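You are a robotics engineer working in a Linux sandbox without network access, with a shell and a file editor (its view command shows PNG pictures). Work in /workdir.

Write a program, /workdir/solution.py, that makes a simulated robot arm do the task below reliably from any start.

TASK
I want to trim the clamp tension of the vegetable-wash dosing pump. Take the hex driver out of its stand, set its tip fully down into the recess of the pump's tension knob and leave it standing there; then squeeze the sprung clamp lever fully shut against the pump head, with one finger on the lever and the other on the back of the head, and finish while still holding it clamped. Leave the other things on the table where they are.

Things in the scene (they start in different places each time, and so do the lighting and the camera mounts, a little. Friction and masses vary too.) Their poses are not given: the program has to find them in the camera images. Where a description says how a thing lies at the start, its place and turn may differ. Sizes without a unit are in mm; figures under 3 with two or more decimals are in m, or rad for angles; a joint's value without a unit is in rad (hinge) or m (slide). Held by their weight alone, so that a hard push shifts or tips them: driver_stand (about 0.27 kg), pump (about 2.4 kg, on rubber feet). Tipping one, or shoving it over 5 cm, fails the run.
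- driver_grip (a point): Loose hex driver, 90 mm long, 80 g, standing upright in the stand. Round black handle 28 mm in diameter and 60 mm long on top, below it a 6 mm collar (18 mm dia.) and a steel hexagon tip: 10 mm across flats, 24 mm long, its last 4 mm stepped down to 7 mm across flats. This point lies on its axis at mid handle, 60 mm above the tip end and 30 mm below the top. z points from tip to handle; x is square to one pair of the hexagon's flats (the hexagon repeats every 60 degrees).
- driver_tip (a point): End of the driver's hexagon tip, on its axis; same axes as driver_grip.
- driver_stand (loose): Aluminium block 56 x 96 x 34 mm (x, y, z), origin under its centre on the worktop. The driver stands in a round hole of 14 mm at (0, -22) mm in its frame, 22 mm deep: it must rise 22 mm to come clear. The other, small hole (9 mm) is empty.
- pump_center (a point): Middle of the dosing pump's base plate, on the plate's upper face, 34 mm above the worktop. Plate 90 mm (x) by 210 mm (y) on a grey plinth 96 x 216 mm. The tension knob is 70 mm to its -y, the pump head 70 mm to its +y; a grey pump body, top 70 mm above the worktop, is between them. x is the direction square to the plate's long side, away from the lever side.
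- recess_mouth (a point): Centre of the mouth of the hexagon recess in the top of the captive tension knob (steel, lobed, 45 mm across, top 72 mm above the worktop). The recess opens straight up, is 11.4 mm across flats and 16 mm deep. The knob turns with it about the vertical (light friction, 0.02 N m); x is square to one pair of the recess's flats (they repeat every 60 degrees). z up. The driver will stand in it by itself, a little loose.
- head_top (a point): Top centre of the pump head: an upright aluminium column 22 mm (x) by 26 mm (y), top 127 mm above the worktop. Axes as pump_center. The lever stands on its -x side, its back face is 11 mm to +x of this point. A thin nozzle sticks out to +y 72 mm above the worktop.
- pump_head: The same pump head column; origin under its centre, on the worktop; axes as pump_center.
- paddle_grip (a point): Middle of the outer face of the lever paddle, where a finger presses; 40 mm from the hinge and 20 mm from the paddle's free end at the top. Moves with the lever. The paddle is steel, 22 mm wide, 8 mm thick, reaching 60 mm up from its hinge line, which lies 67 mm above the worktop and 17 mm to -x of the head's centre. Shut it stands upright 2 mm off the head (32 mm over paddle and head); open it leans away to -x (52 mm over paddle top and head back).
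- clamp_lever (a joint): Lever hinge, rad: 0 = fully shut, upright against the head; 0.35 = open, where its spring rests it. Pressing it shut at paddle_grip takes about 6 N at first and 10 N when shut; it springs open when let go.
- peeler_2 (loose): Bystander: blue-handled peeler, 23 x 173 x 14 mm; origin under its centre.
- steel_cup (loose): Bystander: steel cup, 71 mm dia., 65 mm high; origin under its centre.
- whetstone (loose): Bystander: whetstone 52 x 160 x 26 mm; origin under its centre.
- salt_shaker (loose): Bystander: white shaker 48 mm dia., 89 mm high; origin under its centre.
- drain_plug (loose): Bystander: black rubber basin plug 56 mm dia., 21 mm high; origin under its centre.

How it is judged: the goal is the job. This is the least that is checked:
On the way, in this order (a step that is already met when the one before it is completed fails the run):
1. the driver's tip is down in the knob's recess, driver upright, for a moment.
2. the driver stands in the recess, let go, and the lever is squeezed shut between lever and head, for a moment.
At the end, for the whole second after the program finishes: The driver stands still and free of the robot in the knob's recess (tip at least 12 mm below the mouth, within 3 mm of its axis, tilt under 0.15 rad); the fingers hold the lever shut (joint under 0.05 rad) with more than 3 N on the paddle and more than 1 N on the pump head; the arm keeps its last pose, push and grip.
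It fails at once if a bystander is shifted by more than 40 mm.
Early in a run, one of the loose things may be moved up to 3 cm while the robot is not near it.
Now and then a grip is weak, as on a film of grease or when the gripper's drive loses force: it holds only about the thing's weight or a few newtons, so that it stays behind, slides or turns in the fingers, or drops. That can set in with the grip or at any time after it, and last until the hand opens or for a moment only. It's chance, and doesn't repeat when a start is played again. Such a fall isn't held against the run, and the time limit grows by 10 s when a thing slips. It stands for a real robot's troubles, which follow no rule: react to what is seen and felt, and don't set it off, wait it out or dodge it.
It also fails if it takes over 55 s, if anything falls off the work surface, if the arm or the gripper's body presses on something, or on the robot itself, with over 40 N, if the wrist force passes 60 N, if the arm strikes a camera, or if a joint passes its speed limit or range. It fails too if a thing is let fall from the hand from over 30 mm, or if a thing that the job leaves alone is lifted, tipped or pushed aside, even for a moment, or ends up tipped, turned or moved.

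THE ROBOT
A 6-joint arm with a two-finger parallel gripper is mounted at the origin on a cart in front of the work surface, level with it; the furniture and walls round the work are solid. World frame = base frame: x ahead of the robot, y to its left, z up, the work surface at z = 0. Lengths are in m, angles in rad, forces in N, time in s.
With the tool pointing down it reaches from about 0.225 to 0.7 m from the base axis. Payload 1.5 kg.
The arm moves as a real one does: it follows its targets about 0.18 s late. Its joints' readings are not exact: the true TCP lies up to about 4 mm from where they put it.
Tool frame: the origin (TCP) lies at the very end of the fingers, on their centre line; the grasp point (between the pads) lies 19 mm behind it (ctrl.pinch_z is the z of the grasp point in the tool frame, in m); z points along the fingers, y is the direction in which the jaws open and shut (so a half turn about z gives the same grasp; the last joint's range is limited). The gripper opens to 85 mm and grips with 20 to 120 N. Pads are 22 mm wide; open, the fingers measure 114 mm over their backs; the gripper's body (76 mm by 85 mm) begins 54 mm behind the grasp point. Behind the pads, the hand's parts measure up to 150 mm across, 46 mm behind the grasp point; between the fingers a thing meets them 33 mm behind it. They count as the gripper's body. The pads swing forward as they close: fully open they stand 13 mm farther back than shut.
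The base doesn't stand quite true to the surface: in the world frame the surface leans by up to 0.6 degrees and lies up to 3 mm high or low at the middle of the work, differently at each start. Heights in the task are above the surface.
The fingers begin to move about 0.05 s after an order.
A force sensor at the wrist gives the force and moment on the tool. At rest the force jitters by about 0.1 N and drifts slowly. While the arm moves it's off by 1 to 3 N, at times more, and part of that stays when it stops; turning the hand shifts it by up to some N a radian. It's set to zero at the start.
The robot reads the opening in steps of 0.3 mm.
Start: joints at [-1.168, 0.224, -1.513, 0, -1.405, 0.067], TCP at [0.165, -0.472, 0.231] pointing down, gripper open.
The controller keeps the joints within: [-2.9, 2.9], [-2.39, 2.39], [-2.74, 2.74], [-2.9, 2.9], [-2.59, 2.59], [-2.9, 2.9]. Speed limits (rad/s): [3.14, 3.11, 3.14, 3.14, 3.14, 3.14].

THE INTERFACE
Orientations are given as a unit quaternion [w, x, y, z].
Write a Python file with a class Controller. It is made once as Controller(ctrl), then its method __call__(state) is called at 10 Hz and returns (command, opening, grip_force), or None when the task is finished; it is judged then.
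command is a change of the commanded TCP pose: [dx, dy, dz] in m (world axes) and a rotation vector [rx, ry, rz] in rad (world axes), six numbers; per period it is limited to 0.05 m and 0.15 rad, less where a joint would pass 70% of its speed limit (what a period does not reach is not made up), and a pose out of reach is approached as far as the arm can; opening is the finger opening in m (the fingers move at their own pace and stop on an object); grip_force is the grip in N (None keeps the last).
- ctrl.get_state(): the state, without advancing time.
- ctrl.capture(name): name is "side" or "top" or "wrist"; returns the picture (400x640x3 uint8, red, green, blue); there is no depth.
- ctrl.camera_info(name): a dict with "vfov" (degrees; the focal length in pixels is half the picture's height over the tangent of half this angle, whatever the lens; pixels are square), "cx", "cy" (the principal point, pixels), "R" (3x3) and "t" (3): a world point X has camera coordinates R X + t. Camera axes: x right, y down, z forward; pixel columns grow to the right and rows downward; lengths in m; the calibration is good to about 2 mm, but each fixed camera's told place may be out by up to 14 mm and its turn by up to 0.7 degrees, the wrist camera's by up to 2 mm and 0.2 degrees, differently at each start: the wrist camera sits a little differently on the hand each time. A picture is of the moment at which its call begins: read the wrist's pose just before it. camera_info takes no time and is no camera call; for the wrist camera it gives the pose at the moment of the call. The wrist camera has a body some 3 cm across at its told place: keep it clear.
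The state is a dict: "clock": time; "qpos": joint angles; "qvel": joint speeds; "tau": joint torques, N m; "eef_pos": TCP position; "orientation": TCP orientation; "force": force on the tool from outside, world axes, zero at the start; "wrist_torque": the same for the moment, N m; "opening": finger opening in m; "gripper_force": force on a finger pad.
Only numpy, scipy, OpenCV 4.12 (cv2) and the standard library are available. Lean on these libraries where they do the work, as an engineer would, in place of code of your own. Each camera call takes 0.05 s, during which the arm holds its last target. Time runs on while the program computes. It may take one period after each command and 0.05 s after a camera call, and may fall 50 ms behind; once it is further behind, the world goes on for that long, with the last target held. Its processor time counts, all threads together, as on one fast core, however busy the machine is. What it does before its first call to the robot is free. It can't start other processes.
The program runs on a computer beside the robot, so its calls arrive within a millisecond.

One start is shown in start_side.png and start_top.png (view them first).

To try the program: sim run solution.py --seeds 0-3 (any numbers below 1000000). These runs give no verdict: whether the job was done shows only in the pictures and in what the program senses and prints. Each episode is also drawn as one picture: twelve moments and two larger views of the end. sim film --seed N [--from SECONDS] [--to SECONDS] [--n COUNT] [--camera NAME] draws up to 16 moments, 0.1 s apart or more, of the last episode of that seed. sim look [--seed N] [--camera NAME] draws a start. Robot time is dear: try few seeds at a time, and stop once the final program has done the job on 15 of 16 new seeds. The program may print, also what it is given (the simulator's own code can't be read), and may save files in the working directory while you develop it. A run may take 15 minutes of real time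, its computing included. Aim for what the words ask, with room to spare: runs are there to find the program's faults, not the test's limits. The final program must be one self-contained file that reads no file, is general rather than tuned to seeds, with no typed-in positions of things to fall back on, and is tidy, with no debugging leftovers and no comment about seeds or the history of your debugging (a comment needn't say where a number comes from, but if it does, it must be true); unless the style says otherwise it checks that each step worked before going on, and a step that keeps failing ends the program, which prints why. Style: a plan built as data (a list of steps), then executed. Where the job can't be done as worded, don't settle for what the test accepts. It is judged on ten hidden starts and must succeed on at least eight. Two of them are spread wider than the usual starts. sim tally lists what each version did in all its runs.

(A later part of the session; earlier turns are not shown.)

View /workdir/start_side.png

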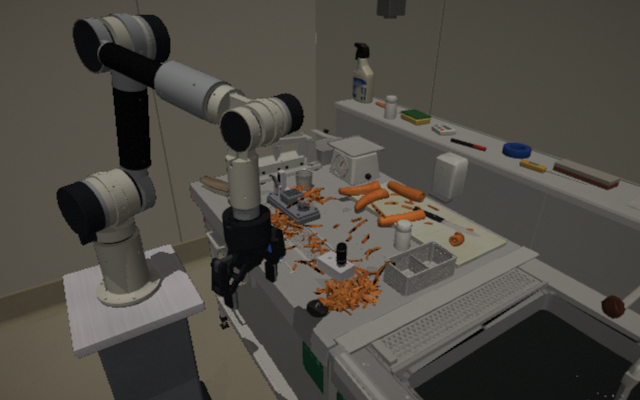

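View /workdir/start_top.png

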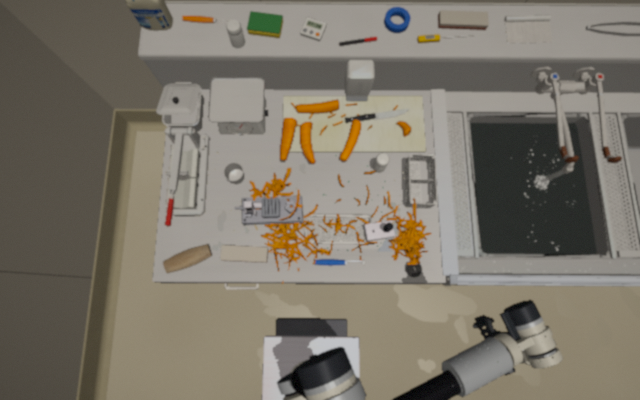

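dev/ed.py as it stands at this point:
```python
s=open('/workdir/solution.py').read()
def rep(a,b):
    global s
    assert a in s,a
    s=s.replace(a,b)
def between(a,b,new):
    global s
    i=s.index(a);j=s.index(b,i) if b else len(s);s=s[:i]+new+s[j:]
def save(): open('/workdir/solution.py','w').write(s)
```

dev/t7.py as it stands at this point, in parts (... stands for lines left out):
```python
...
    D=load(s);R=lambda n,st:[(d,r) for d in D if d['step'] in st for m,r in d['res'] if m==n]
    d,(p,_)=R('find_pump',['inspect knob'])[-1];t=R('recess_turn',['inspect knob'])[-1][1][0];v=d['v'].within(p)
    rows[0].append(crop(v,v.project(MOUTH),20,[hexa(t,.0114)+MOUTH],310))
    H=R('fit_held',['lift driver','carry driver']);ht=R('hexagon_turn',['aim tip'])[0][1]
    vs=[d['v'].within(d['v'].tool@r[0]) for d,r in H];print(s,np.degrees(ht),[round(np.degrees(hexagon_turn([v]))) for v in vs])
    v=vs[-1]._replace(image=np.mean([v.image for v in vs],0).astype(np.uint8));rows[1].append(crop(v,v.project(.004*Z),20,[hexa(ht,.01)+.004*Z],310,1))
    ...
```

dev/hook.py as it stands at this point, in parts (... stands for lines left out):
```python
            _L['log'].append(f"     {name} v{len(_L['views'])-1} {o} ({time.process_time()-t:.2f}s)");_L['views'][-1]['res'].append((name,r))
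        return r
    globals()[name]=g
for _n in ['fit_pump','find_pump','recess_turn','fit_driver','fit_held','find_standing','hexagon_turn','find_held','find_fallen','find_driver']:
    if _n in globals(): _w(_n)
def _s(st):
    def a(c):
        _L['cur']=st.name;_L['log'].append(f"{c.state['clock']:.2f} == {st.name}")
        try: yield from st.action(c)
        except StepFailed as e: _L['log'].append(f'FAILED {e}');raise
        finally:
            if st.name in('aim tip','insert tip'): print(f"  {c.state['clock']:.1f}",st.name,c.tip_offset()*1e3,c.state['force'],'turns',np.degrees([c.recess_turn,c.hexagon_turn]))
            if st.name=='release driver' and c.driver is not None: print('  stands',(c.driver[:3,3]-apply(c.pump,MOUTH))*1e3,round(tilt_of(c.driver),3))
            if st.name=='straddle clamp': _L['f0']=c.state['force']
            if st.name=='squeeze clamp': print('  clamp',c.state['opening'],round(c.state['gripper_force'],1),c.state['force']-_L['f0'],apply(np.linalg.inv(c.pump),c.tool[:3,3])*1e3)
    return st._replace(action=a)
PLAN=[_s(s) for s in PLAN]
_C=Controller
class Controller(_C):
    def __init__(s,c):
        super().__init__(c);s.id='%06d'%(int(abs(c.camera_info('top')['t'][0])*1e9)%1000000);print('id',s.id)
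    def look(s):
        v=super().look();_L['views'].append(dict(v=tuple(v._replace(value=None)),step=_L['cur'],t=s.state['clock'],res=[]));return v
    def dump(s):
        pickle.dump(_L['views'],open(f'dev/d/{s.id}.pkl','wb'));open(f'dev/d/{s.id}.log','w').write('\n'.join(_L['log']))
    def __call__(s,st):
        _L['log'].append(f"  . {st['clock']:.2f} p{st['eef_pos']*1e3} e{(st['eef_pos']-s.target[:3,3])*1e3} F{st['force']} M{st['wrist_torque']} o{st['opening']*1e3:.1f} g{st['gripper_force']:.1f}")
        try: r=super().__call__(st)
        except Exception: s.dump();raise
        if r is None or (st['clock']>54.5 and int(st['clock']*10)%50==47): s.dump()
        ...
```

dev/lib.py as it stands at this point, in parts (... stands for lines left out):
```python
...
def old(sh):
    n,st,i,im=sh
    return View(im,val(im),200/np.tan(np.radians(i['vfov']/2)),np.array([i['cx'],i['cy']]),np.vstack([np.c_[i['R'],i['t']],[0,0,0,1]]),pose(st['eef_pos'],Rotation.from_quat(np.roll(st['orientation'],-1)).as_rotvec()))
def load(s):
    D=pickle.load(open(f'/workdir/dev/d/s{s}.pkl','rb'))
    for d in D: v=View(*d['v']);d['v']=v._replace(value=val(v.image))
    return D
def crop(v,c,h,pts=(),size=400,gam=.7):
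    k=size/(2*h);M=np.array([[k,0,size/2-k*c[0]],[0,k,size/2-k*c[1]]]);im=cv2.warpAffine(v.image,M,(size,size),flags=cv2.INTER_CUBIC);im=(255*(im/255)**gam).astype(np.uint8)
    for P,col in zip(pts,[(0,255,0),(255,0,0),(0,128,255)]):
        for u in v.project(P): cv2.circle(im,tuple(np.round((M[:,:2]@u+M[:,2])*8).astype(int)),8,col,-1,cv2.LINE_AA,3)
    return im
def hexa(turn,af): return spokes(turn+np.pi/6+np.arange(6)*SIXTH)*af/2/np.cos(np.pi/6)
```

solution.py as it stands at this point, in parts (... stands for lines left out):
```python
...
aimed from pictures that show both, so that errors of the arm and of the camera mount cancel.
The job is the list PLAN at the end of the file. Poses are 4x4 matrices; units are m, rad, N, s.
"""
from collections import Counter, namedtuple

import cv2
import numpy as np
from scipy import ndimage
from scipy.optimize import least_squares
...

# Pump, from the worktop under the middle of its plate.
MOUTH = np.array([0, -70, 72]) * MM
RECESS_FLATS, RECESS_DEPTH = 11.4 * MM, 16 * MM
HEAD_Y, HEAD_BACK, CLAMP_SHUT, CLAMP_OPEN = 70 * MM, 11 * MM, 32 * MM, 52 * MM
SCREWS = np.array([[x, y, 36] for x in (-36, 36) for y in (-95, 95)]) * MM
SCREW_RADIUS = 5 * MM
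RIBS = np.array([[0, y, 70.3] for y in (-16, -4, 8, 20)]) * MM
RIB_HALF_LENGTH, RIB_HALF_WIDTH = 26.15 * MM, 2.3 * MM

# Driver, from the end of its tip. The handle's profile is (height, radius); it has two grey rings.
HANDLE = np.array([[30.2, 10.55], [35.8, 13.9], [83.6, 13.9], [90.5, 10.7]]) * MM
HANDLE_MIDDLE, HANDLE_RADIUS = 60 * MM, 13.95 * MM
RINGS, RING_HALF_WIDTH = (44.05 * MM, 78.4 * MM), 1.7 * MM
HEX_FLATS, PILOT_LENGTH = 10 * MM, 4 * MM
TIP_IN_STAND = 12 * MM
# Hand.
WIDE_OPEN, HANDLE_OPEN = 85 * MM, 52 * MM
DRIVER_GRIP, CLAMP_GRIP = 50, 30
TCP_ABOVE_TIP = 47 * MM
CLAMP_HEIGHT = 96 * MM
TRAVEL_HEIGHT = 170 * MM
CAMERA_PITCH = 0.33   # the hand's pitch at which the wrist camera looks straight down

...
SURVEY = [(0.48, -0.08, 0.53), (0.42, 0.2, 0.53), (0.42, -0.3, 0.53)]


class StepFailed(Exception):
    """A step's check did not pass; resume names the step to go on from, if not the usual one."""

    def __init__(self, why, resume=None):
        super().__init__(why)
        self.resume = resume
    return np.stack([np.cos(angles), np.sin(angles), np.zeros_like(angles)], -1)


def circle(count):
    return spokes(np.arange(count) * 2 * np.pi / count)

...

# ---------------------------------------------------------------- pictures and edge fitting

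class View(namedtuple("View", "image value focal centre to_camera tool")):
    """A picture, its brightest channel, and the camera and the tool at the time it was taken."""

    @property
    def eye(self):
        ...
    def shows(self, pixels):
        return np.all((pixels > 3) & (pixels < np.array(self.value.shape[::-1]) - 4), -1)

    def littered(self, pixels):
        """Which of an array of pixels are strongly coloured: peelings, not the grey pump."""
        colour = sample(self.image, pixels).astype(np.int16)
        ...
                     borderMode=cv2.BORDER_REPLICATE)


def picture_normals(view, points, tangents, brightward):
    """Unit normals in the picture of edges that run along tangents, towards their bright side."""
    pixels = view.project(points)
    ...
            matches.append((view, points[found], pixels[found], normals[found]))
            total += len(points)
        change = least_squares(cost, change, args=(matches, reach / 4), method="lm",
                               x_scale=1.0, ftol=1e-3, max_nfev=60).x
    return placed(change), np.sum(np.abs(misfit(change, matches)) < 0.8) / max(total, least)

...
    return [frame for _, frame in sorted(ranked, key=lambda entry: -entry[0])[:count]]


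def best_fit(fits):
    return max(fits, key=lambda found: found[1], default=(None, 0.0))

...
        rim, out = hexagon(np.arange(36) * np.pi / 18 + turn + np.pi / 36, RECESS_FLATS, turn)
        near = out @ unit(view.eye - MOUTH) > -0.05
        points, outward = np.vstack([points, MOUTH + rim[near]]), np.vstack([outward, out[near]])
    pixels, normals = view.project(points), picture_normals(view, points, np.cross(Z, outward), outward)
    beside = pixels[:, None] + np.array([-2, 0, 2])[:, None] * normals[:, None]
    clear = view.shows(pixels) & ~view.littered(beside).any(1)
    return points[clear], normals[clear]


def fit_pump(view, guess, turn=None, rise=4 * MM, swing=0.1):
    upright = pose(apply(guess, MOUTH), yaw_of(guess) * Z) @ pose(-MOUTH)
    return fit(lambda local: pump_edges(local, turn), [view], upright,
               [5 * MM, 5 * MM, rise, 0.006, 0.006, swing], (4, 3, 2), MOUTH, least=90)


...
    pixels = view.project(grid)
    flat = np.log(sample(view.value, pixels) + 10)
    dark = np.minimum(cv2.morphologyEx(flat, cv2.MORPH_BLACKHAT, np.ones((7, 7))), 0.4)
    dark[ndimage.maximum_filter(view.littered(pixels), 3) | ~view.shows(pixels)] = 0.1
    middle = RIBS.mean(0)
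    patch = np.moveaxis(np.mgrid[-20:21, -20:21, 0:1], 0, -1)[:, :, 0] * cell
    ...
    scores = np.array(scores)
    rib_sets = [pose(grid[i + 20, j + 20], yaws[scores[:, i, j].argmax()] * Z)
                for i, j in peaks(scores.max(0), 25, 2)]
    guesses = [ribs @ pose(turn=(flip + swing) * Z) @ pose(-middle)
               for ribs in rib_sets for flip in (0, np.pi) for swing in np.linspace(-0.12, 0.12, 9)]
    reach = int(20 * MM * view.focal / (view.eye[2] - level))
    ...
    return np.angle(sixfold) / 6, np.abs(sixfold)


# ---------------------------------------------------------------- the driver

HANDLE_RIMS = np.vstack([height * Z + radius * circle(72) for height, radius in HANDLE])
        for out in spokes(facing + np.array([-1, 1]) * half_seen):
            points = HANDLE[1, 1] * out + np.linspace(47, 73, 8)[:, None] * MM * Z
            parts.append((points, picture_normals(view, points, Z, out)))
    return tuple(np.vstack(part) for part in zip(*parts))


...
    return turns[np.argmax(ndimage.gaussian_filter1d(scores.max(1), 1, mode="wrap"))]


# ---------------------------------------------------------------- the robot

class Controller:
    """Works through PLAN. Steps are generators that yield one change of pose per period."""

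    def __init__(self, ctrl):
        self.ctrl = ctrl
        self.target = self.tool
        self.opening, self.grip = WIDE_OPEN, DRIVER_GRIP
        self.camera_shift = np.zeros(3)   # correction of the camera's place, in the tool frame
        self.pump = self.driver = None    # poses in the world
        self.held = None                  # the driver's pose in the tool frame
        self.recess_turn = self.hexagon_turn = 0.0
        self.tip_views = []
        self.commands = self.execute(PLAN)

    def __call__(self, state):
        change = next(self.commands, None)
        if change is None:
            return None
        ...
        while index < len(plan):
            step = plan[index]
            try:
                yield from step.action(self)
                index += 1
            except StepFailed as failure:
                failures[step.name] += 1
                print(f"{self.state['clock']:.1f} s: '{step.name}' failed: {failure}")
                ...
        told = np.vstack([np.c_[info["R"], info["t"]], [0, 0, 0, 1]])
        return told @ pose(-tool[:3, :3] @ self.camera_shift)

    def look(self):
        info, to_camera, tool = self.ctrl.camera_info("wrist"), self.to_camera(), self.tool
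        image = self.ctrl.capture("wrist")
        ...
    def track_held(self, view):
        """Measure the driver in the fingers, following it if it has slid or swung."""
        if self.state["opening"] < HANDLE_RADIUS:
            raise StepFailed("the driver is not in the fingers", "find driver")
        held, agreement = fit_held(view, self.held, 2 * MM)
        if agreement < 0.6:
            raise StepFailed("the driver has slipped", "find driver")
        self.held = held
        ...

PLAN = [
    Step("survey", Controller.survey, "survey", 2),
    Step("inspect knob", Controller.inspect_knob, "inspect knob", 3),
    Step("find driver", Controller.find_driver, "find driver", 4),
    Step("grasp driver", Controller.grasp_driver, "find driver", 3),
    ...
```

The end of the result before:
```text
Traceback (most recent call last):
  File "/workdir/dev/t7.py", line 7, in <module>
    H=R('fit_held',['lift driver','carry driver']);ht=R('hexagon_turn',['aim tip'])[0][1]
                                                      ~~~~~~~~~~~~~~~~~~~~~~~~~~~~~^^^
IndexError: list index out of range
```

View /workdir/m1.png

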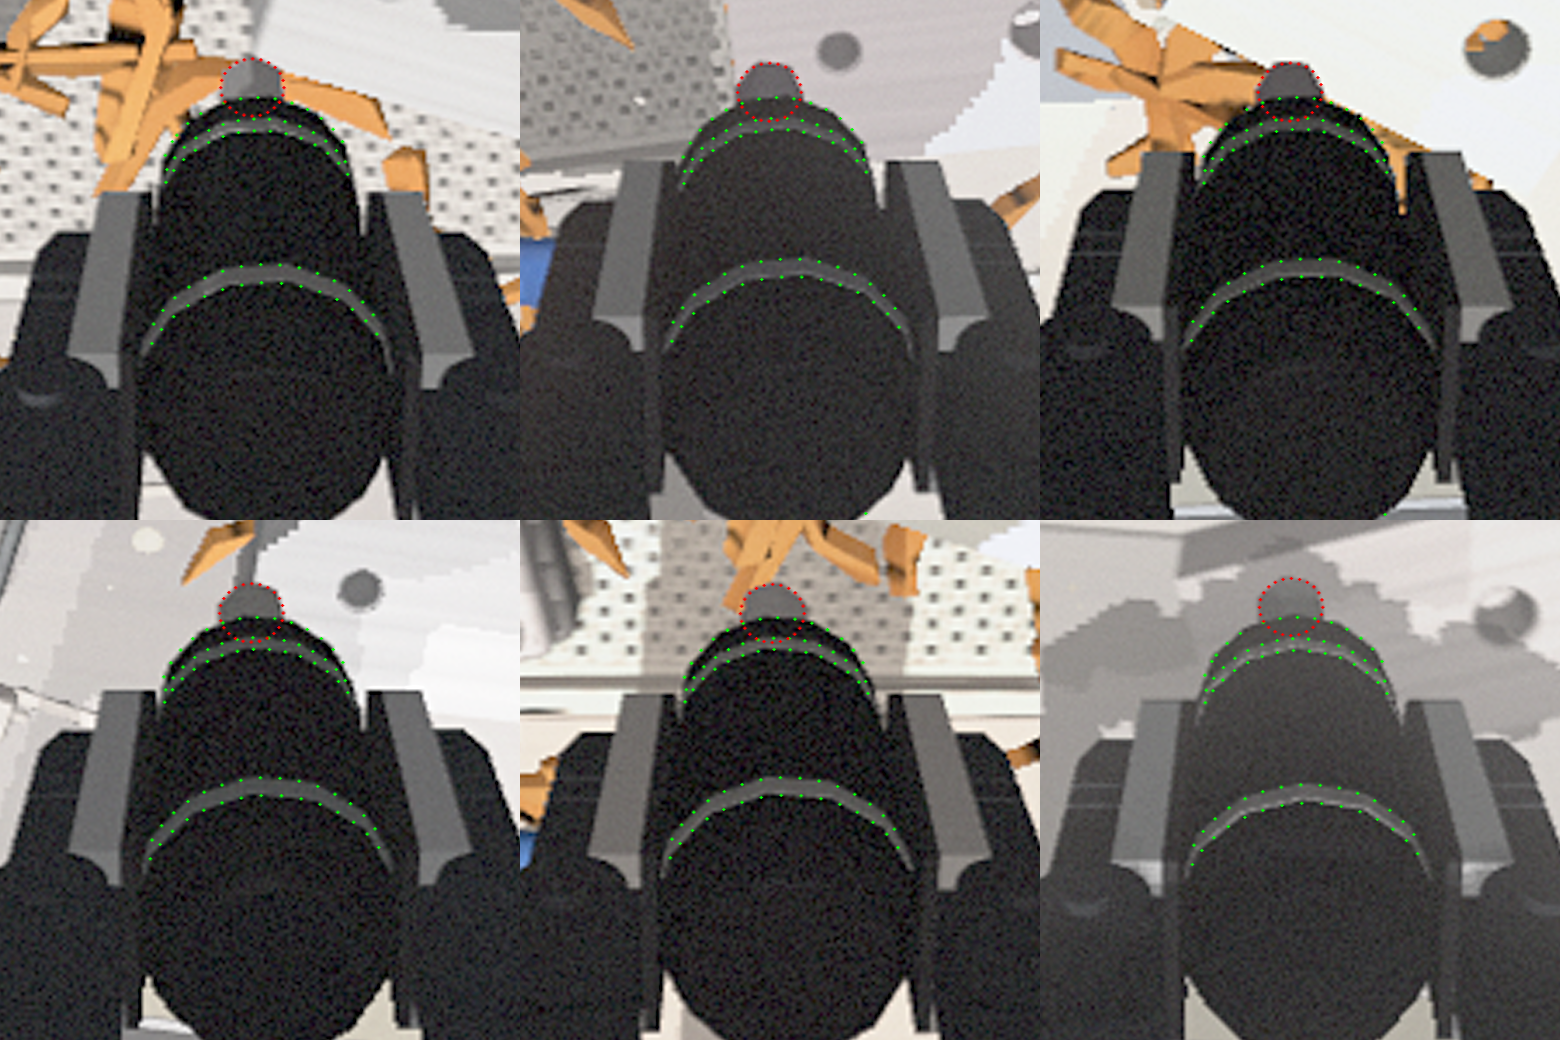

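```bash
cd /workdir/dev; sed -i "s/R('hexagon_turn',\['aim tip'\])\[0\]/R('hexagon_turn',['carry driver'])[-1]/" t7.py; rm ../m1.png; python3 t7.py
```

View /workdir/m1.png

```text
2 -26.0 [-26, -26, -26, -28, -26]
    -11.776804 -12.206193 0.48713067
    -11.776804 -1.6090051 0.049328715
5 -2.0 [-12, -2, -2, -2, -2, -2, -2, -2]
    -11.571628 -5.487338 0.047141507
    -11.571628 -9.167415 0.3487111
6 9.999999999999998 [4, 10, 10, 10, 10, 10]
    -24.859436 -24.6191 0.60591
    -24.859436 -26.99634 0.33439967
7 -13.999999999999998 [-12, -14, -14, -14, -10]
    17.891354 17.970156 0.55899936
    17.891354 24.709846 0.25625554
9 -16.0 [12, -14, -18, -14, -16, -6, -18]
    -8.727527 -27.252794 0.32260916
    -8.727527 -15.057051 0.12901096
```

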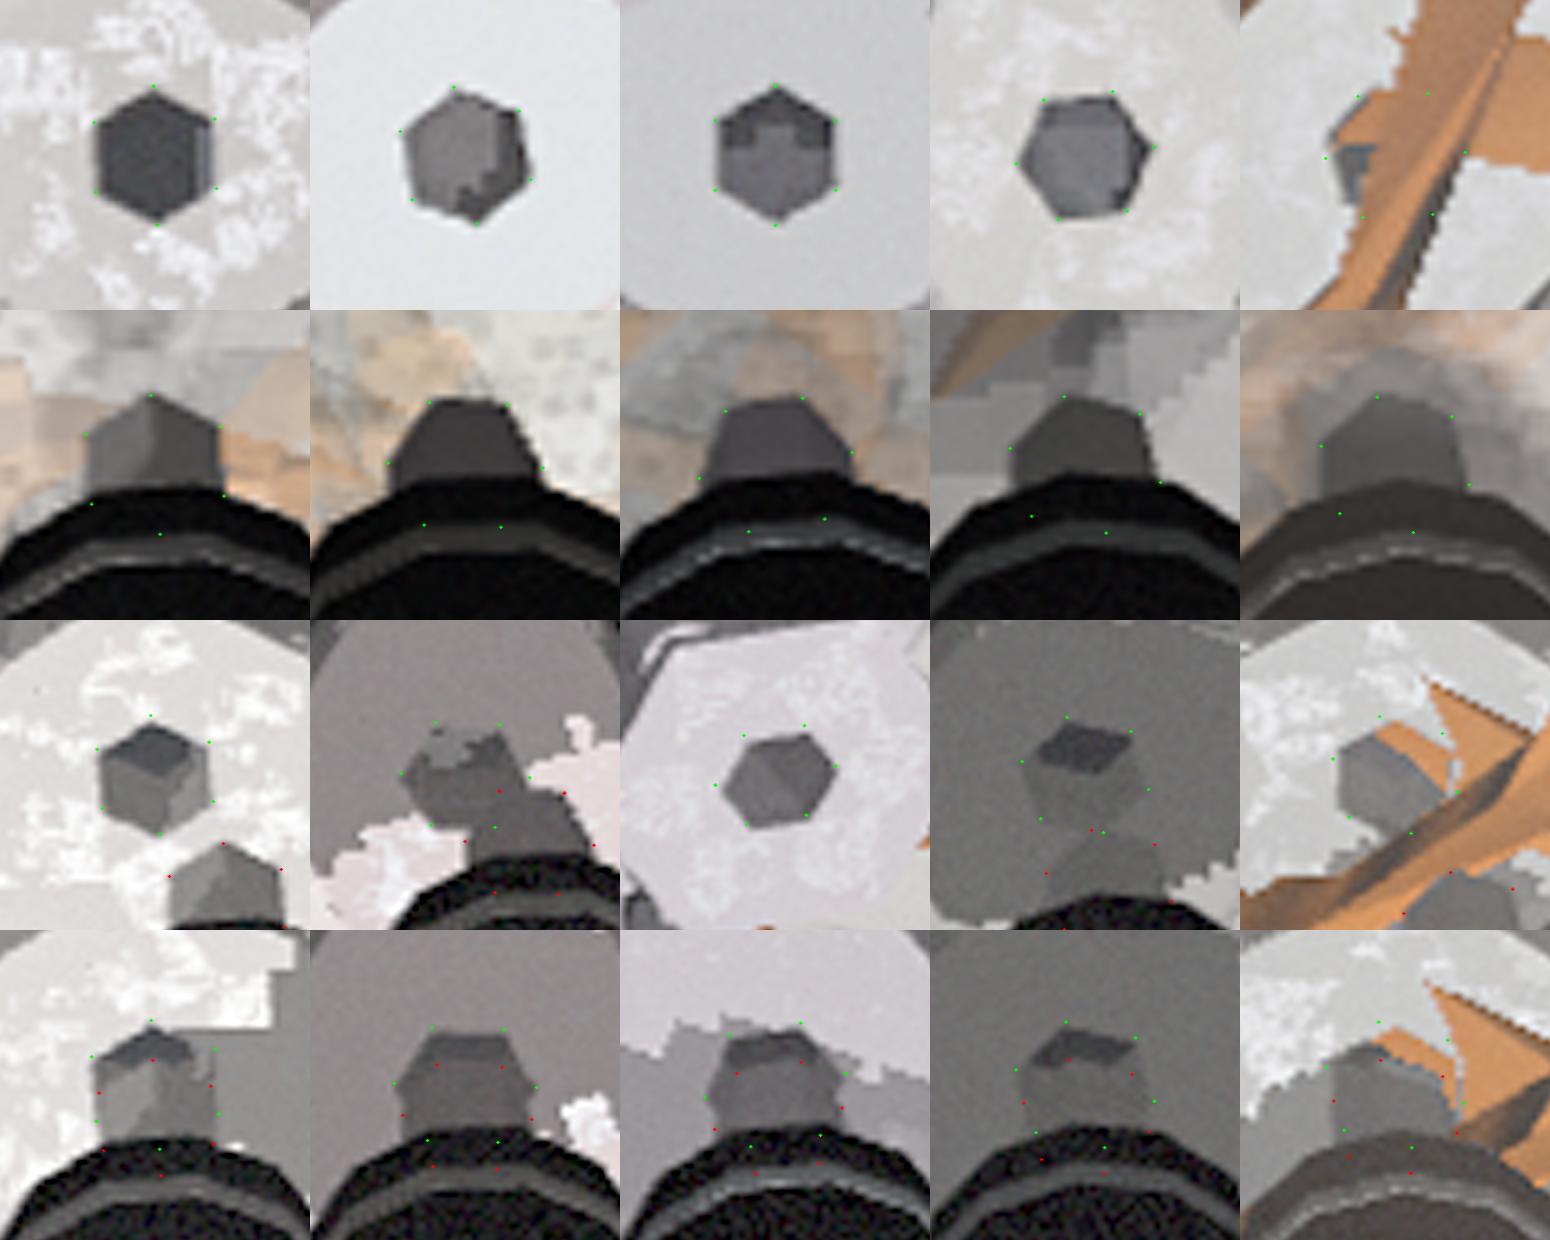

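```bash
cd /workdir/dev; cp ../solution.py v1.py; python3 - <<'E'
from ed import *
rep("[[30.2, 10.55], [35.8, 13.9], [83.6, 13.9], [90.5, 10.7]]","[[30, 10.5], [35.6, 13.8], [83.1, 13.8], [90, 10.6]]");rep("13.95 * MM","13.85 * MM");rep("(44.05 * MM, 78.4 * MM)","(43.8 * MM, 77.9 * MM)")
rep("[x, y, 36]","[x, y, 35.3]");rep("70.3]","69.6]")
rep("RECESS_FLATS, RECESS_DEPTH = 11.4 * MM, 16 * MM","RECESS_FLATS, RECESS_DEPTH, KNOB_FLATS = 11.4 * MM, 16 * MM, 39.5 * MM")
rep("2.3 * MM\n",'''2.3 * MM
# Opposite corners of the tall parts that can hide a screw: head with lever, body, knob.
PUMP_BLOCKS = np.array([[[-35, 57, 40], [11, 83, 127]], [[-32, -27, 40], [32, 31, 66]],
                        [[-17, -87, 40], [17, -53, 70]]]) * MM
PLATE_HEIGHT = 34 * MM
''')
rep("TCP_ABOVE_TIP = 47 * MM\n","TCP_ABOVE_TIP = 47 * MM\nPICKUP_PITCH = 0.5    # the hand's lean when it takes a lying driver\n")
rep("    def __init__(self, why, resume=None):","    def __init__(self, why, resume=None):")
rep('''def circle(count):''','''def box(*ranges):
    """Corners of a box, given its range in mm along each axis."""
    return np.array(list(product(*ranges))) * MM


def circle(count):''')
rep("namedtuple\n\nimport","namedtuple\nfrom itertools import product\n\nimport")
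rep('''"image value focal centre to_camera tool")):
    """A picture, its brightest channel, and the camera and the tool at the time it was taken."""''','''"value litter screened focal centre to_camera tool")):
    """A picture's brightest channel, with the camera and the tool at the time it was taken.

    litter marks the orange pixels (peelings), screened those taken up by the hand and the driver.
    """''')
between("    def littered","    def ray(","")
rep("def picture_normals",'''def make_view(image, info, to_camera, tool, screens):
    """screens are the things in the foreground, each as points whose hull it fills."""
    red, green, blue = cv2.split(cv2.GaussianBlur(image.astype(np.float32), (0, 0), 0.6))
    focal = len(image) / 2 / np.tan(np.radians(info["vfov"]) / 2)
    view = View(np.maximum.reduce([red, green, blue]), np.uint8(red > 1.5 * blue + 12),
                np.zeros(red.shape, np.uint8), focal, np.array([info["cx"], info["cy"]]), to_camera, tool)
    for points in screens:
        cv2.fillConvexPoly(view.screened, cv2.convexHull(np.int32(view.project(points))), 1)
    return view


def picture_normals''')
rep("ftol=1e-3, max_nfev=60","ftol=1e-4, max_nfev=100")
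between("    pixels, normals = view.project(points), picture_normals(view, points, np.cross(Z, outward)","def fit_pump",'''    pixels, normals = view.project(points), picture_normals(view, points, np.cross(Z, outward), outward)
    beside = pixels[:, None] + np.array([-2, 0, 2])[:, None] * normals[:, None]
    covered = (sample(view.litter, beside) | sample(view.screened, beside)).any(1)
    crossings = (PUMP_BLOCKS[:, :, None] - points) / (view.eye - points + 1e-9)
    behind = np.any(crossings.max(1).min(-1) > np.maximum(crossings.min(1).max(-1), 0), 0)
    clear = view.shows(pixels) & ~covered & ~behind
    return points[clear], normals[clear]


''')
rep("least=90","least=80")
rep("view.littered(pixels), 3) |","sample(view.litter, pixels) > 0, 3) |")
between("    guesses = [ribs @","# ---------------------------------------------------------------- the driver",'''    return find_pump_near(view, [ribs @ pose(turn=flip * Z) @ pose(-middle)
                                 for ribs in rib_sets for flip in (0, np.pi)], 20 * MM)


def find_pump_near(view, guesses, distance):
    guesses = [guess @ pose(turn=swing * Z) for guess in guesses for swing in np.linspace(-0.15, 0.15, 11)]
    reach = int(distance * view.focal / (view.eye[2] - MOUTH[2]))
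    return best_fit(fit_pump(view, guess) for guess in align(pump_edges, view, guesses, reach, 6))


def recess_turn(views):
    """Direction of the recess's flats, from views in the pump's frame. The knob's flats are parallel."""
    inner, outer = (np.linspace(0, 2 * np.pi, count, endpoint=False) for count in (90, 120))
    return hexagon_turn(views, MOUTH, [(inner, RECESS_FLATS), (outer, KNOB_FLATS)], 1.5)


''')
rep("def best_fit(",'''def hexagon_turn(views, centre, arcs, play):
    """The turn at which arcs (directions, width across flats) of hexagons round centre show best.

    The outline may be shifted by play pixels. What peelings cover does not count.
    """
    turns = np.arange(-15, 15) * SIXTH / 30
    shifts = np.array(list(product(np.arange(-play, play + 0.1, 0.5), repeat=2)))[:, None]
    scores = np.zeros((len(turns), len(shifts)))
    for turn, score in zip(turns, scores):
        points, out = (np.vstack(part) for part in zip(*(hexagon(*arc, turn) for arc in arcs)))
        for view in views:
            pixels = view.project(centre + points) + shifts
            normals = 0.6 * picture_normals(view, centre + points, np.cross(Z, out), out)
            across, along = (np.abs(sample(view.value, pixels + step) - sample(view.value, pixels - step))
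                             for step in (normals, normals[:, ::-1] * [1, -1]))
            bare = sample(view.litter, pixels - 3 * normals) == 0
            score += np.sum(bare * (across - along) / (across + along + 15), 1)
    return turns[np.argmax(ndimage.gaussian_filter1d(scores.max(1), 1, mode="wrap"))]


def best_fit(''')
between("    return tuple(np.vstack(part) for part in zip(*parts))","# ---------------------------------------------------------------- the robot",'''    points, normals = (np.vstack(part) for part in zip(*parts))
    bare = sample(view.litter, (view.project(points) - 2.5 * normals)[None])[0] == 0
    if bare.mean() < 0.7:
        return points, normals
    return points[bare], normals[bare]


def held_edges(view):
    return handle_edges(view, held=True)


def about_handle(frame, shift=(0, 0, 0), turn=(0, 0, 0)):
    """A driver's pose, shifted and turned about the middle of its handle."""
    return frame @ pose(HANDLE_MIDDLE * Z + shift, turn) @ pose(-HANDLE_MIDDLE * Z)


def fit_driver(views, guess, rise=4 * MM, lean=0.05):
    spread = [8 * MM, 8 * MM, rise, lean, lean, 0]
    return fit(handle_edges, views, guess, spread, (6, 4, 2), HANDLE_MIDDLE * Z)


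def fit_held(view, guess):
    """The driver's pose in the tool frame. The pads let it swing about their normal only."""
    return fit(held_edges, [view.within(view.tool)], guess, [5 * MM, 5 * MM, 3 * MM, 0.01, 0.2, 0],
               (6, 4, 3, 2), HANDLE_MIDDLE * Z)


def find_held(view, last):
    """Search for a driver that has slid or swung in the fingers."""
    guesses = [about_handle(last, slide * MM * Z, swing * Y)
               for slide in range(-32, 17, 4) for swing in np.linspace(-0.56, 0.56, 15)]
    return best_fit(fit_held(view, guess) for guess in align(held_edges, view.within(view.tool), guesses, 14, 6))


def black_spots(view, count):
    """Pixels at the middle of dark patches about as wide as the handle."""
    radius = view.focal * HANDLE_RADIUS / (view.eye[2] - HANDLE_MIDDLE)
    shrink = radius / 4
    small = cv2.resize(view.value, None, fx=1 / shrink, fy=1 / shrink, interpolation=cv2.INTER_AREA)
    inner, outer = (cv2.getStructuringElement(cv2.MORPH_ELLIPSE, (size, size)) for size in (5, 15))
    narrow = cv2.morphologyEx(np.log(small + 10), cv2.MORPH_BLACKHAT, outer)
    score = cv2.GaussianBlur(cv2.morphologyEx(narrow, cv2.MORPH_OPEN, inner), (0, 0), 3)
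    fingers = int(view.project(view.tool[:3, 3])[1] / shrink)
    score[fingers:] = 0
    return (peaks(score, 9, count)[:, ::-1] + 0.5) * shrink, radius


def find_driver(view, floor, fallen):
    """Search a picture for the driver, upright in the stand or, if fallen, anywhere and anyhow."""
    stances = [(TIP_IN_STAND + HANDLE_MIDDLE, np.zeros(3))]
    if fallen:
        stances += [(MOUTH[2] - RECESS_DEPTH / 2 + HANDLE_MIDDLE, np.zeros(3))]
        stances += [(height, 0.2 * axis) for height, _ in stances for axis in circle(6)]
        stances += [(support + HANDLE_RADIUS, np.pi / 2 * axis)
                    for support in (0, PLATE_HEIGHT, MOUTH[2]) for axis in circle(24)[:12]]
    spots, radius = black_spots(view, 6 if fallen else 12)
    guesses = [pose(view.on_level(spot, floor + height), turn) @ pose(-HANDLE_MIDDLE * Z)
               for spot in spots for height, turn in stances]
    slack = (8 * MM, 0.2) if fallen else ()
    return best_fit(fit_driver([view], guess, *slack)
                    for guess in align(handle_edges, view, guesses, int(1.2 * radius), 6))


def tip_turn(views):
    """Direction of the held tip's flats, from views in the driver's frame."""
    near_side = np.arctan2(*views[-1].eye[1::-1]) + np.linspace(-1.3, 1.3, 40)
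    return hexagon_turn(views, PILOT_LENGTH * Z, [(near_side, HEX_FLATS)], 3)


''')
between("        self.pump = self.driver = None","        self.commands =",'''        self.pump = self.driver = None    # poses in the world
        self.held = None                  # the driver's pose in the tool frame, as seen
        self.felt = np.zeros(3)           # correction of the seen tip by touch, in the tool frame
        self.fallen = False               # whether the driver may have left the stand
        self.recess_turn = self.tip_turn = 0.0
        self.knob_views, self.tip_views = [], []
        self.misses = 0
''')
rep('''                yield from step.action(self)
                index += 1
''','''                skip_to = yield from step.action(self)
                index = names.index(skip_to) if skip_to else index + 1
''')
rep('''"""Works through PLAN. Steps are generators that yield one change of pose per period."""''','''"""Works through PLAN.

    A step is a generator that yields one change of pose per period. It checks its own result and
    raises StepFailed if that is wrong; it returns the name of a later step if those between are done.
    """''')
between("    def look(self)",None,'''    def look(self, driver=None):
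        """Take a wrist picture. driver is the pose of a driver that stands in front of the pump."""
        info, to_camera, tool = self.ctrl.camera_info("wrist"), self.to_camera(), self.tool
        half = self.state["opening"] / MM / 2 + 15
        screens = [apply(tool, box((-12, 12), (-half, half), (-45, 0))),
                   apply(tool, box((-20, 20), (-70, 70), (-75, -55)))]
        driver = driver if self.held is None else tool @ self.held
        if driver is not None:
            screens.append(apply(driver, HANDLE_RIMS))
        return make_view(self.ctrl.capture("wrist"), info, to_camera, tool, screens)

    def track_pump(self, view):
        pump, agreement = fit_pump(view, self.pump, self.recess_turn, MM, 0.01)
        if agreement < 0.7:
            pump, agreement = best_fit([(pump, agreement), find_pump_near(view, [self.pump], 40 * MM)])
        if agreement < 0.45:
            raise StepFailed("the pump is not recognised")
        self.pump = pump

    def track_held(self, view):
        """Measure the driver in the fingers, following it if it has slid or swung."""
        self.feel_driver()
        held, agreement = fit_held(view, self.held)
        moved = np.abs(apply(held, HANDLE_RIMS) - apply(self.held, HANDLE_RIMS)).max()
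        if agreement < 0.75 or (moved > MM and self.tip_views):
            held, agreement = best_fit([(held, agreement), find_held(view, self.held)])
        if agreement < 0.5:
            raise StepFailed("the driver is not recognised in the fingers")
        self.held = held
        self.tip_views.append(view.within(view.tool @ held))

    def feel_driver(self):
        if self.state["opening"] < HANDLE_RADIUS:
            raise StepFailed("the driver has left the fingers", "find driver")

    def measure(self):
        view = self.look()
        self.track_held(view)
        self.track_pump(view)
        return view

    def tip_offset(self):
        """The held tip's place from the mouth of the recess."""
        return apply(self.tool, self.held[:3, 3] + self.felt) - apply(self.pump, MOUTH)

    def driver_seated(self):
        offset = self.driver[:3, 3] - apply(self.pump, MOUTH - RECESS_DEPTH * Z)
        return np.linalg.norm(offset) < 5 * MM and tilt_of(self.driver) < 0.15

    # ---- moving

    def wait(self, seconds):
        for _ in range(round(seconds / PERIOD)):
            yield np.zeros(6)

    def move(self, goal, speed=0.3, settle=0.3):
        """Go to a pose in a straight line, with a soft start and stop."""
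        change = difference(goal, self.target)
        distance = np.linalg.norm(change[:3])
        seconds = max(distance / speed, np.linalg.norm(change[3:]) / 0.9, 1.8 * np.sqrt(distance), PERIOD)
        for share in np.diff(-np.cos(np.linspace(0, np.pi, int(np.ceil(seconds / PERIOD)) + 1))) / 2:
            yield share * change
        yield from self.wait(settle)

    def travel(self, goal, settle=0.4):
        """A long move; what the arm's limits cut from it is made up afterwards."""
        yield from self.move(goal, settle=settle)
        if self.catch_up():
            yield from self.move(goal, 0.15, settle)
            self.catch_up()

    def catch_up(self):
        """If the arm at rest is far from the target kept here, that target was not reached: reset it."""
        gap = difference(self.target, self.tool)
        astray = np.linalg.norm(gap[:3]) > 8 * MM or np.linalg.norm(gap[3:]) > 0.03
        if astray:
            self.target = self.tool
        return astray

    def guarded(self, motion, limit):
        """Follow a motion until something pushes the tool up by limit; return whether it did."""
        free = self.state["force"][2]
        for change in motion:
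            if self.state["force"][2] - free > limit:
                return True
            yield change
        return False

    def move_camera(self, place, pitch):
        hand = pointing_down((0, 0, 0), 0.0) @ pose(turn=pitch * Y)
        mount = np.linalg.inv(self.to_camera() @ self.tool)[:3, 3]
        yield from self.travel(pose(place - apply(hand, mount)) @ hand)

    def shift(self, offset, speed, settle=0.0):
        yield from self.move(pose(offset) @ self.target, speed, settle)

    def rise(self, height, speed=0.2):
        if height > self.target[2, 3]:
            yield from self.shift((height - self.target[2, 3]) * Z, speed)

    def come_to_rest(self):
        """Wait until no joint is left sticking short of its target."""
        for _ in range(12):
            if np.linalg.norm(difference(self.target, self.tool)[:2]) < 0.6 * MM:
                return
            yield from self.wait(0.1)

    def set_fingers(self, opening):
        """Order an opening and wait until the fingers have stopped."""
        self.opening = opening
        yield from self.wait(0.1)
        for _ in range(12):
            before = self.state["opening"]
            yield from self.wait(0.1)
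            if abs(self.state["opening"] - before) < 0.5 * MM:
                return

    def over_recess(self, offset, heading=None):
        """Tool pose that holds the driver upright with its tip at offset from the mouth.

        Of the turns at which the flats match, the one nearest to heading (or to the present one) is taken.
        """
        yaw = yaw_of(self.target @ self.held) if heading is None else heading
        yaw += wrap(yaw_of(self.pump) + self.recess_turn - self.tip_turn - yaw, SIXTH)
        return pose(apply(self.pump, MOUTH) + offset, yaw * Z) @ np.linalg.inv(pose(self.felt) @ self.held)

    # ---- steps

    def survey(self):
        for place in SURVEY:
            yield from self.move_camera(place, CAMERA_PITCH)
            view = self.look()
            if self.pump is None:
                pump, agreement = find_pump(view)
                self.pump = pump if agreement > 0.65 else None
            if self.driver is None:
                driver, agreement = find_driver(view, 0.0, self.fallen)
                self.driver = driver if agreement > 0.7 else None
            if self.pump is not None and self.driver is not None:
                return "find driver" if self.knob_views else None
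        raise StepFailed(f"the {'pump' if self.pump is None else 'driver'} is nowhere to be seen")

    def inspect_knob(self):
        yield from self.move_camera(apply(self.pump, MOUTH) + 0.26 * Z, CAMERA_PITCH)
        view = self.look()
        self.pump, agreement = best_fit([find_pump(view), find_pump_near(view, [self.pump], 40 * MM)])
        if agreement < 0.55:
            self.pump = None
            raise StepFailed("the pump is not where it was seen")
        self.knob_views = [view.within(self.pump)]
        self.recess_turn = recess_turn(self.knob_views)

    def locate_driver(self):
        if self.held is not None:
            self.driver, self.held = self.tool @ self.held, None
        if self.opening < WIDE_OPEN:
            yield from self.set_fingers(HANDLE_OPEN)
            yield from self.rise(TRAVEL_HEIGHT)
            self.opening = WIDE_OPEN
        middle = apply(self.driver, HANDLE_MIDDLE * Z)
        if self.fallen:
            yield from self.move_camera(np.r_[middle[:2], 0.4] - 20 * MM * X, CAMERA_PITCH)
        else:
            yield from self.move_camera(np.r_[middle[:2], 0.31] + 10 * MM * X, CAMERA_PITCH / 2)
        above = self.look()
        self.driver, agreement = find_driver(above, self.pump[2, 3], self.fallen)
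        if agreement < 0.6:
            self.driver = None
            raise StepFailed("the driver is not where it was seen", "survey")
        middle = apply(self.driver, HANDLE_MIDDLE * Z)
        height = max(middle[2] + 50 * MM, 150 * MM if self.fallen else 0)
        yield from self.travel(pointing_down(np.r_[middle[:2], height], 0.0), 0.5)
        views = [above, self.look()]
        if tilt_of(self.driver) < 0.8:
            self.driver, agreement = fit_driver(views, self.driver)
        else:
            # The handle looks much the same from either end.
            self.driver, agreement = best_fit(
                fit_driver(views, about_handle(self.driver, turn=flip * X), 8 * MM, 0.2) for flip in (0, np.pi))
        if agreement < 0.5:
            raise StepFailed("two views of the driver do not agree")
        return "straddle clamp" if self.driver_seated() else None

    def grasp_driver(self):
        self.opening, self.grip = HANDLE_OPEN, DRIVER_GRIP
        driver = yield from self.reach_standing() if tilt_of(self.driver) < 0.8 else self.reach_lying()
        yield from self.set_fingers(0.0)
        if abs(self.state["opening"] - 2 * HANDLE_RADIUS) > 3 * MM:
            self.fallen = True
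            raise StepFailed("the fingers did not close on the handle")
        self.held, self.felt, self.tip_views = np.linalg.inv(self.tool) @ driver, np.zeros(3), []

    def reach_standing(self):
        driver = self.driver @ pose(turn=-yaw_of(self.driver) * Z)
        hand = driver @ pose(TCP_ABOVE_TIP * Z, np.pi * X)
        # The hand jerks sideways when the joints reverse, so it starts upwards before the fingers close.
        if (yield from self.guarded(self.move(pose(-5 * MM * Z) @ hand, 0.08, 0.1), 8)):
            self.fallen = True
            raise StepFailed("a finger met something on the way down")
        yield from self.move(hand, 0.05, 0.6)
        return driver

    def reach_lying(self):
        # The camera is on the handle's side, so it looks down on the tip once the driver is upright.
        axis = self.driver[:3, 2]
        grip = apply(self.driver, (HANDLE_MIDDLE - 4 * MM) * Z)
        bearing = np.arctan2(grip[1], grip[0])
        yaw = bearing + np.clip(wrap(np.arctan2(axis[1], axis[0]) - bearing), -2.8, 2.8)
        slope = np.arcsin(axis[2])
        pitch = PICKUP_PITCH * np.interp(abs(yaw - bearing), [1.6, 2.8], [1, 0.6])
        hand = pointing_down(grip, yaw) @ pose(turn=-pitch * Y) @ pose(7 * MM * Z)
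        above = pose((self.target[2, 3] - hand[2, 3]) * Z) @ hand
        yield from self.move(pointing_down(above[:3, 3], yaw / 2), settle=0)
        yield from self.travel(above)
        self.opening = 2 * HANDLE_RADIUS + 16 * MM
        if (yield from self.guarded(self.move(pose(26 * MM * Z) @ hand, 0.08, 0.1), 8)):
            raise StepFailed("the hand met something on the way down")
        yield from self.guarded(self.move(hand, 0.025), 4)
        return pointing_down(grip, yaw) @ pose(turn=(np.pi / 2 + slope) * Y) @ pose(-56 * MM * Z)

    def lift_driver(self):
        start, standing = self.target, tilt_of(self.driver) < 0.8
        yield from self.shift(10 * MM * Z, 0.04, 0.1)
        if self.state["gripper_force"] < 0.6 * DRIVER_GRIP:
            yield from self.guarded(self.move(start, 0.03, 0.5), 5)
            raise StepFailed("the grip is weak")
        self.fallen = True
        yield from self.shift(30 * MM * (self.driver[:3, 2] if standing else Z), 0.08)
        self.track_held(self.look())
        yield from self.rise(max(self.target[2, 3], 145 * MM if standing else 200 * MM))
        self.track_held(self.look())
        # The pads centre the handle, so what offset the camera sees between them is its own.
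        offset = apply(self.held, HANDLE_MIDDLE * Z) * Y
        self.camera_shift -= offset
        self.held = pose(-offset) @ self.held

    def carry_driver(self):
        # Held from above, the camera is to see both screws by the knob; held from the side, the hand
        # is to come from beyond the knob, clear of the head.
        from_above = self.held[2, 2] < -0.8
        heading = wrap(yaw_of(self.pump), np.pi) - 0.4 if from_above else yaw_of(self.pump) + np.pi / 2
        self.tip_turn = tip_turn(self.tip_views)
        goal = self.over_recess(28 * MM * Z - 12 * MM * Y, heading)
        legs = [goal]
        if not from_above:
            over = pose(70 * MM * Z) @ goal
            halfway = (over[:3, 3] + self.target[:3, 3]) / 2
            legs = [pointing_down(halfway, (yaw_of(self.target) + yaw_of(goal)) / 2), over, goal]
        for leg in legs:
            for count, change in enumerate(self.move(leg, 0.2, 0.0)):
                yield change
                self.feel_driver()
                if count % 3 == 2 and len(self.tip_views) < 8:
                    self.track_held(self.look())
        yield from self.wait(0.4)
        self.catch_up()
        self.tip_turn = tip_turn(self.tip_views)

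    def aim_tip(self):
        if self.tip_offset()[2] < 8 * MM:
            yield from self.shift(7 * MM * Z, 0.012, 0.3)
            yield from self.rise(self.over_recess(28 * MM * Z)[2, 3], 0.06)
            yield from self.wait(0.3)
            self.knob_views = self.knob_views[:1]
        view = self.measure()
        self.knob_views.append(view.within(self.pump))
        self.recess_turn = recess_turn(self.knob_views)
        # The joints stick when they reverse, so the tip comes down a slope that keeps them going one way.
        sideways = unit(np.cross(apply(self.pump, MOUTH), Z))
        aim = TRIAL_AIMS[self.misses % len(TRIAL_AIMS)] * unit((view.eye - apply(self.pump, MOUTH)) * [1, 1, 0])
        yield from self.move(self.over_recess(aim + 24 * MM * Z + 8 * MM * sideways), 0.1, 0.2)
        self.measure()
        yield from self.move(self.over_recess(aim + 12 * MM * Z + 2.5 * MM * sideways), 0.04, 0.6)
        yield from self.come_to_rest()
        self.measure()
        yield from self.shift(aim + 3 * MM * Z - self.tip_offset(), 0.03, 0.6)
        self.measure()
        miss = np.linalg.norm((self.tip_offset() - aim)[:2])
        if miss > 0.6 * MM:
            raise StepFailed(f"the tip is {miss / MM:.1f} mm off the recess")

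    def insert_tip(self):
        free = self.state["force"][2]
        seated = RECESS_DEPTH - 3 * MM
        yield from self.press_down(free)
        if -self.tip_offset()[2] < seated:
            yield from self.wiggle(free)
            yield from self.press_down(free)
        self.track_held(self.look())
        depth = -self.tip_offset()[2]
        if depth < seated:
            # Resting on its end or its step, the tip shows how far it truly is from the camera.
            error = depth - (PILOT_LENGTH if depth > PILOT_LENGTH / 2 else 0) - 0.7 * MM
            if abs(error) < 3 * MM:
                sight = apply(self.pump, MOUTH) - np.linalg.inv(self.to_camera())[:3, 3]
                self.felt += sight * error / sight[2] @ self.tool[:3, :3]
            self.misses += 1
            raise StepFailed(f"the tip stopped {depth / MM:.1f} mm below the mouth")

    def press_down(self, free):
        """Lower the tip until it is stopped, or has slid up in the fingers for that reason."""
        for _ in range(60):
            self.feel_driver()
            depth = -self.tip_offset()[2]
            limit = 3 if depth > RECESS_DEPTH - 2 * MM else 7
            if self.state["force"][2] - free > limit or depth > RECESS_DEPTH + 2.5 * MM:
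                break
            speed = 12 * MM if PILOT_LENGTH + 2 * MM < depth < RECESS_DEPTH - 5 * MM else 6 * MM
            yield np.r_[-speed * PERIOD * Z, 0, 0, 0]
        yield from self.wait(0.1)

    def wiggle(self, free):
        """Twist the driver to and fro until the load on it drops."""
        for twist in (0.25, -0.5, 0.25):
            for change in self.move(self.target @ self.held @ pose(turn=twist * Z) @ np.linalg.inv(self.held),
                                    settle=0.2):
                if self.state["force"][2] - free < 3:
                    return
                yield change

    def release_driver(self):
        self.driver, self.held = self.tool @ self.held, None
        yield from self.set_fingers(HANDLE_OPEN)
        yield from self.rise(self.pump[2, 3] + TRAVEL_HEIGHT, 0.12)
        yield from self.set_fingers(WIDE_OPEN)
        view = self.look(self.driver)
        self.driver, agreement = fit_driver([view], self.driver, lean=0.1)
        if agreement < 0.5 or not self.driver_seated():
            raise StepFailed("the driver does not stand in the recess")

    def straddle_clamp(self):
        def hand(height):
            middle = [HEAD_BACK - CLAMP_OPEN / 2 - 3 * MM, HEAD_Y, height]
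            return pointing_down(apply(self.pump, middle), wrap(yaw_of(self.pump), np.pi) - np.pi / 2)

        self.opening, self.grip = CLAMP_OPEN + 24 * MM, CLAMP_GRIP
        if self.target[2, 2] > -0.8:
            yield from self.move(pointing_down(self.target[:3, 3] + 30 * MM * Z, yaw_of(self.pump)), settle=0)
        yield from self.rise(TRAVEL_HEIGHT - 5 * MM)
        yield from self.travel(hand(TRAVEL_HEIGHT))
        # Little of the pump shows from here, so the picture may only trim its known pose.
        pump, agreement = fit_pump(self.look(self.driver), self.pump, None, MM, 0.005)
        if agreement > 0.3 and np.linalg.norm(difference(pump, self.pump)[:3]) < 5 * MM:
            self.pump = pump
        if (yield from self.guarded(self.move(hand(CLAMP_HEIGHT), 0.06), 8)):
            raise StepFailed("a finger met something on the way down")
        if np.linalg.norm(difference(hand(CLAMP_HEIGHT), self.tool)[:3]) > 6 * MM:
            self.target = self.tool
            raise StepFailed("the hand did not get to the clamp")

    def squeeze_clamp(self):
        # The hand moves towards the head as it closes, so that one finger stays on the head's back.
        back, across = apply(self.pump, [HEAD_BACK, HEAD_Y, CLAMP_HEIGHT]), self.pump[:3, 0]
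        free, bite = self.state["force"], 0.0
        for _ in range(45):
            self.opening = 2 * (back - self.tool[:3, 3]) @ across - bite
            if self.opening < CLAMP_SHUT + 2 * MM:
                break
            yield np.r_[7 * MM * PERIOD * across, 0, 0, 0]
            # Closing further than the hand has come loads the back finger and so unloads the pump.
            push = (free - self.state["force"]) @ across
            bite = np.clip(bite + 0.1 * MM * push, -6 * MM, 8 * MM)
        yield from self.set_fingers(0.0)
        yield from self.wait(0.8)
        state = self.state
        if abs(state["opening"] - CLAMP_SHUT + MM) > 1.5 * MM or state["gripper_force"] < 0.7 * CLAMP_GRIP:
            yield from self.set_fingers(CLAMP_OPEN + 24 * MM)
            raise StepFailed("the lever is not held shut")


Step = namedtuple("Step", "name action resume tries")

PLAN = [
    Step("survey", Controller.survey, "survey", 2),
    Step("inspect knob", Controller.inspect_knob, "survey", 3),
    Step("find driver", Controller.locate_driver, "find driver", 5),
    Step("grasp driver", Controller.grasp_driver, "find driver", 3),
    Step("lift driver", Controller.lift_driver, "find driver", 4),
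    Step("carry driver", Controller.carry_driver, "carry driver", 4),
    Step("aim tip", Controller.aim_tip, "aim tip", 6),
    Step("insert tip", Controller.insert_tip, "aim tip", 5),
    Step("release driver", Controller.release_driver, "find driver", 3),
    Step("straddle clamp", Controller.straddle_clamp, "straddle clamp", 3),
    Step("squeeze clamp", Controller.squeeze_clamp, "straddle clamp", 4),
]
''')
rep("\n\nclass StepFailed",'''
# Aim of each try at the recess, off centre towards the camera: the direction it judges least well.
TRIAL_AIMS = np.array([0, 0, 0.7, -0.7]) * MM


class StepFailed''')
save()
h=open('hook.py').read()
h=h.replace("'find_standing','hexagon_turn'","'find_pump_near','tip_turn'").replace("c.hexagon_turn","c.tip_turn").replace("if st.name in('aim tip','insert tip'):","if st.name in('aim tip','insert tip') and c.held is not None:").replace("try: yield from st.action(c)","try: return (yield from st.action(c))")
a=h.index("    def look(s)");b=h.index("    def dump")
h=h[:a]+h[b:]
h=h.replace("_C=Controller","""_mv=make_view
def make_view(*a):
    _L['views'].append(dict(a=a,step=_L['cur'],t=_L.get('t',0),res=[]));return _mv(*a)
_C=Controller""").replace("        try: r=super()","""        _L['t']=st['clock']
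        if s.held is not None and st['gripper_force']<35 and not _L.get('weak'): _L['weak']=1;print('  WEAK at',round(st['clock'],1),_L['cur'],round(st['gripper_force'],1))
        try: r=super()""")
open('hook.py','w').write(h)
l=open('lib.py').read()
a=l.index("def old");b=l.index("def crop")
l=l[:a]+'''def load(s):
    D=pickle.load(open(f'/workdir/dev/d/s{s}.pkl','rb'))
    for d in D:
        if 'a' not in d:
            im,_,f,c,tc,tool=d['v'];d['a']=(im,dict(vfov=np.degrees(2*np.arctan(200/f)),cx=c[0],cy=c[1]),tc,tool,[])
        d['v']=make_view(*d['a']);d['im']=d['a'][0];IM[id(d['v'].value)]=d['im']
    return D
IM={}
'''+l[b:].replace("v.image","IM[id(v.value)]")
open('lib.py','w').write(l)
E
cat > t8.py <<'E'
from lib import *
import solution as S,time
for s in range(10):
    D=load(s);d=[d for d in D if d['step']=='inspect knob'][0];p,a=find_pump(d['v']);v=d['v'].within(p)
    ang=np.linspace(0,2*np.pi,120,endpoint=False)
    print(s,round(a,2),'old',round(np.degrees(d['res'][1][1][0])),'new',round(np.degrees(recess_turn([v]))),'outer',[round(np.degrees(hexagon_turn([v],MOUTH,[(ang,k*MM)],1.5))) for k in (37,38,39,40,41,42)],end=' | ')
    for d in [D[0]]+[d for d in D if d['step']=='find driver'][:1]:
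        for f in (False,True):
            t=time.time();q,b=find_driver(d['v'],p[2,3],f);print((q[:3,3]*1e3).round(),round(tilt_of(q),2),round(b,2),round(time.time()-t,2),end='; ')
    print()
D=load(2);h=D[12]['res'][0][1][0];t=time.time();r=find_held(D[13]['v'],h);print(r[0][:3,3],r[1],time.time()-t);r=fit_held(D[13]['v'],h);print(r[0][:3,3],r[1]);r=fit_held(D[12]['v'],h);print(r[0][:3,3],r[1])
E
python3 t8.py
```

```text
0 0.98 old 1 new 2 outer [2, 2, 0, 2, 2, -2] | [ 474. -304.   18.] 0.02 1.0 0.06; [ 474. -304.   17.] 0.02 1.0 0.18; [ 474. -308.   16.] 0.0 1.0 0.07; [ 474. -308.   16.] 0.0 1.0 0.24; 
1 0.96 old -28 new -28 outer [-30, -28, -28, -28, -30, 28] | [ 519. -244.   16.] 0.0 0.96 0.06; [ 519. -244.   17.] 0.0 0.96 0.18; [ 519. -245.   15.] 0.01 0.92 0.08; [ 508. -249.   19.] 0.15 0.97 0.24; 
2 0.91 old -12 new -12 outer [-12, -12, -12, -14, -12, -6] | [ 553. -197.   13.] 0.0 0.98 0.06; [ 553. -197.   12.] 0.0 1.0 0.2; [ 554. -197.   12.] 0.01 1.0 0.08; [ 554. -197.   11.] 0.01 1.0 0.25; 
3 0.95 old -12 new -12 outer [-12, -10, -12, -12, -14, -18] | [ 531. -321.   14.] 0.02 0.98 0.06; [ 531. -321.   13.] 0.02 0.96 0.19; [ 532. -324.   12.] 0.01 0.89 0.08; [ 519. -327.   11.] 0.16 0.89 0.24; 
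4 1.0 old -15 new -12 outer [-12, -12, -12, -12, -8, -12] | [ 514. -150.   17.] 0.0 1.0 0.06; [ 514. -150.   17.] 0.0 1.0 0.18; [ 514. -151.   16.] 0.01 1.0 0.06; [ 514. -151.   16.] 0.01 1.0 0.23; 
5 1.0 old -12 new -10 outer [-10, -10, -12, -10, -12, -20] | [ 469. -372.   12.] 0.01 0.98 0.07; [ 469. -373.   11.] 0.01 0.98 0.19; [ 470. -375.   10.] 0.0 1.0 0.07; [ 470. -376.    9.] 0.0 1.0 0.24; 
6 1.0 old -25 new -24 outer [-24, -24, -24, -24, -26, -24] | [ 472. -259.   18.] 0.0 1.0 0.06; [ 472. -259.   17.] 0.0 1.0 0.2; [ 472. -260.   17.] 0.01 1.0 0.08; [ 472. -260.   17.] 0.01 1.0 0.23; 
7 0.96 old 18 new 14 outer [18, 18, 18, 18, 18, 12] | [ 455. -221.   16.] 0.01 0.96 0.06; [ 455. -221.   14.] 0.02 0.96 0.19; [ 456. -223.   14.] 0.0 1.0 0.07; [ 456. -223.   14.] 0.01 1.0 0.24; 
8 1.0 old 6 new 6 outer [6, 6, 6, 6, 6, 8] | [ 548. -166.   14.] 0.0 1.0 0.06; [ 548. -166.   13.] 0.01 1.0 0.19; [ 549. -167.   13.] 0.01 0.97 0.08; [ 549. -167.   13.] 0.01 0.97 0.25; 
9 0.99 old -9 new -24 outer [-26, -26, -26, -22, -18, -14] | [ 466. -192.   16.] 0.0 0.98 0.06; [ 466. -192.   18.] 0.0 0.98 0.2; [ 466. -194.   15.] 0.01 1.0 0.07; [ 466. -194.   16.] 0.01 1.0 0.23; 
[0.002 0.    0.047] 0.9629629629629629 0.14542388916015625
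[0.001 0.    0.052] 0.9135802469135802
[0.002 0.    0.051] 0.9629629629629629
```

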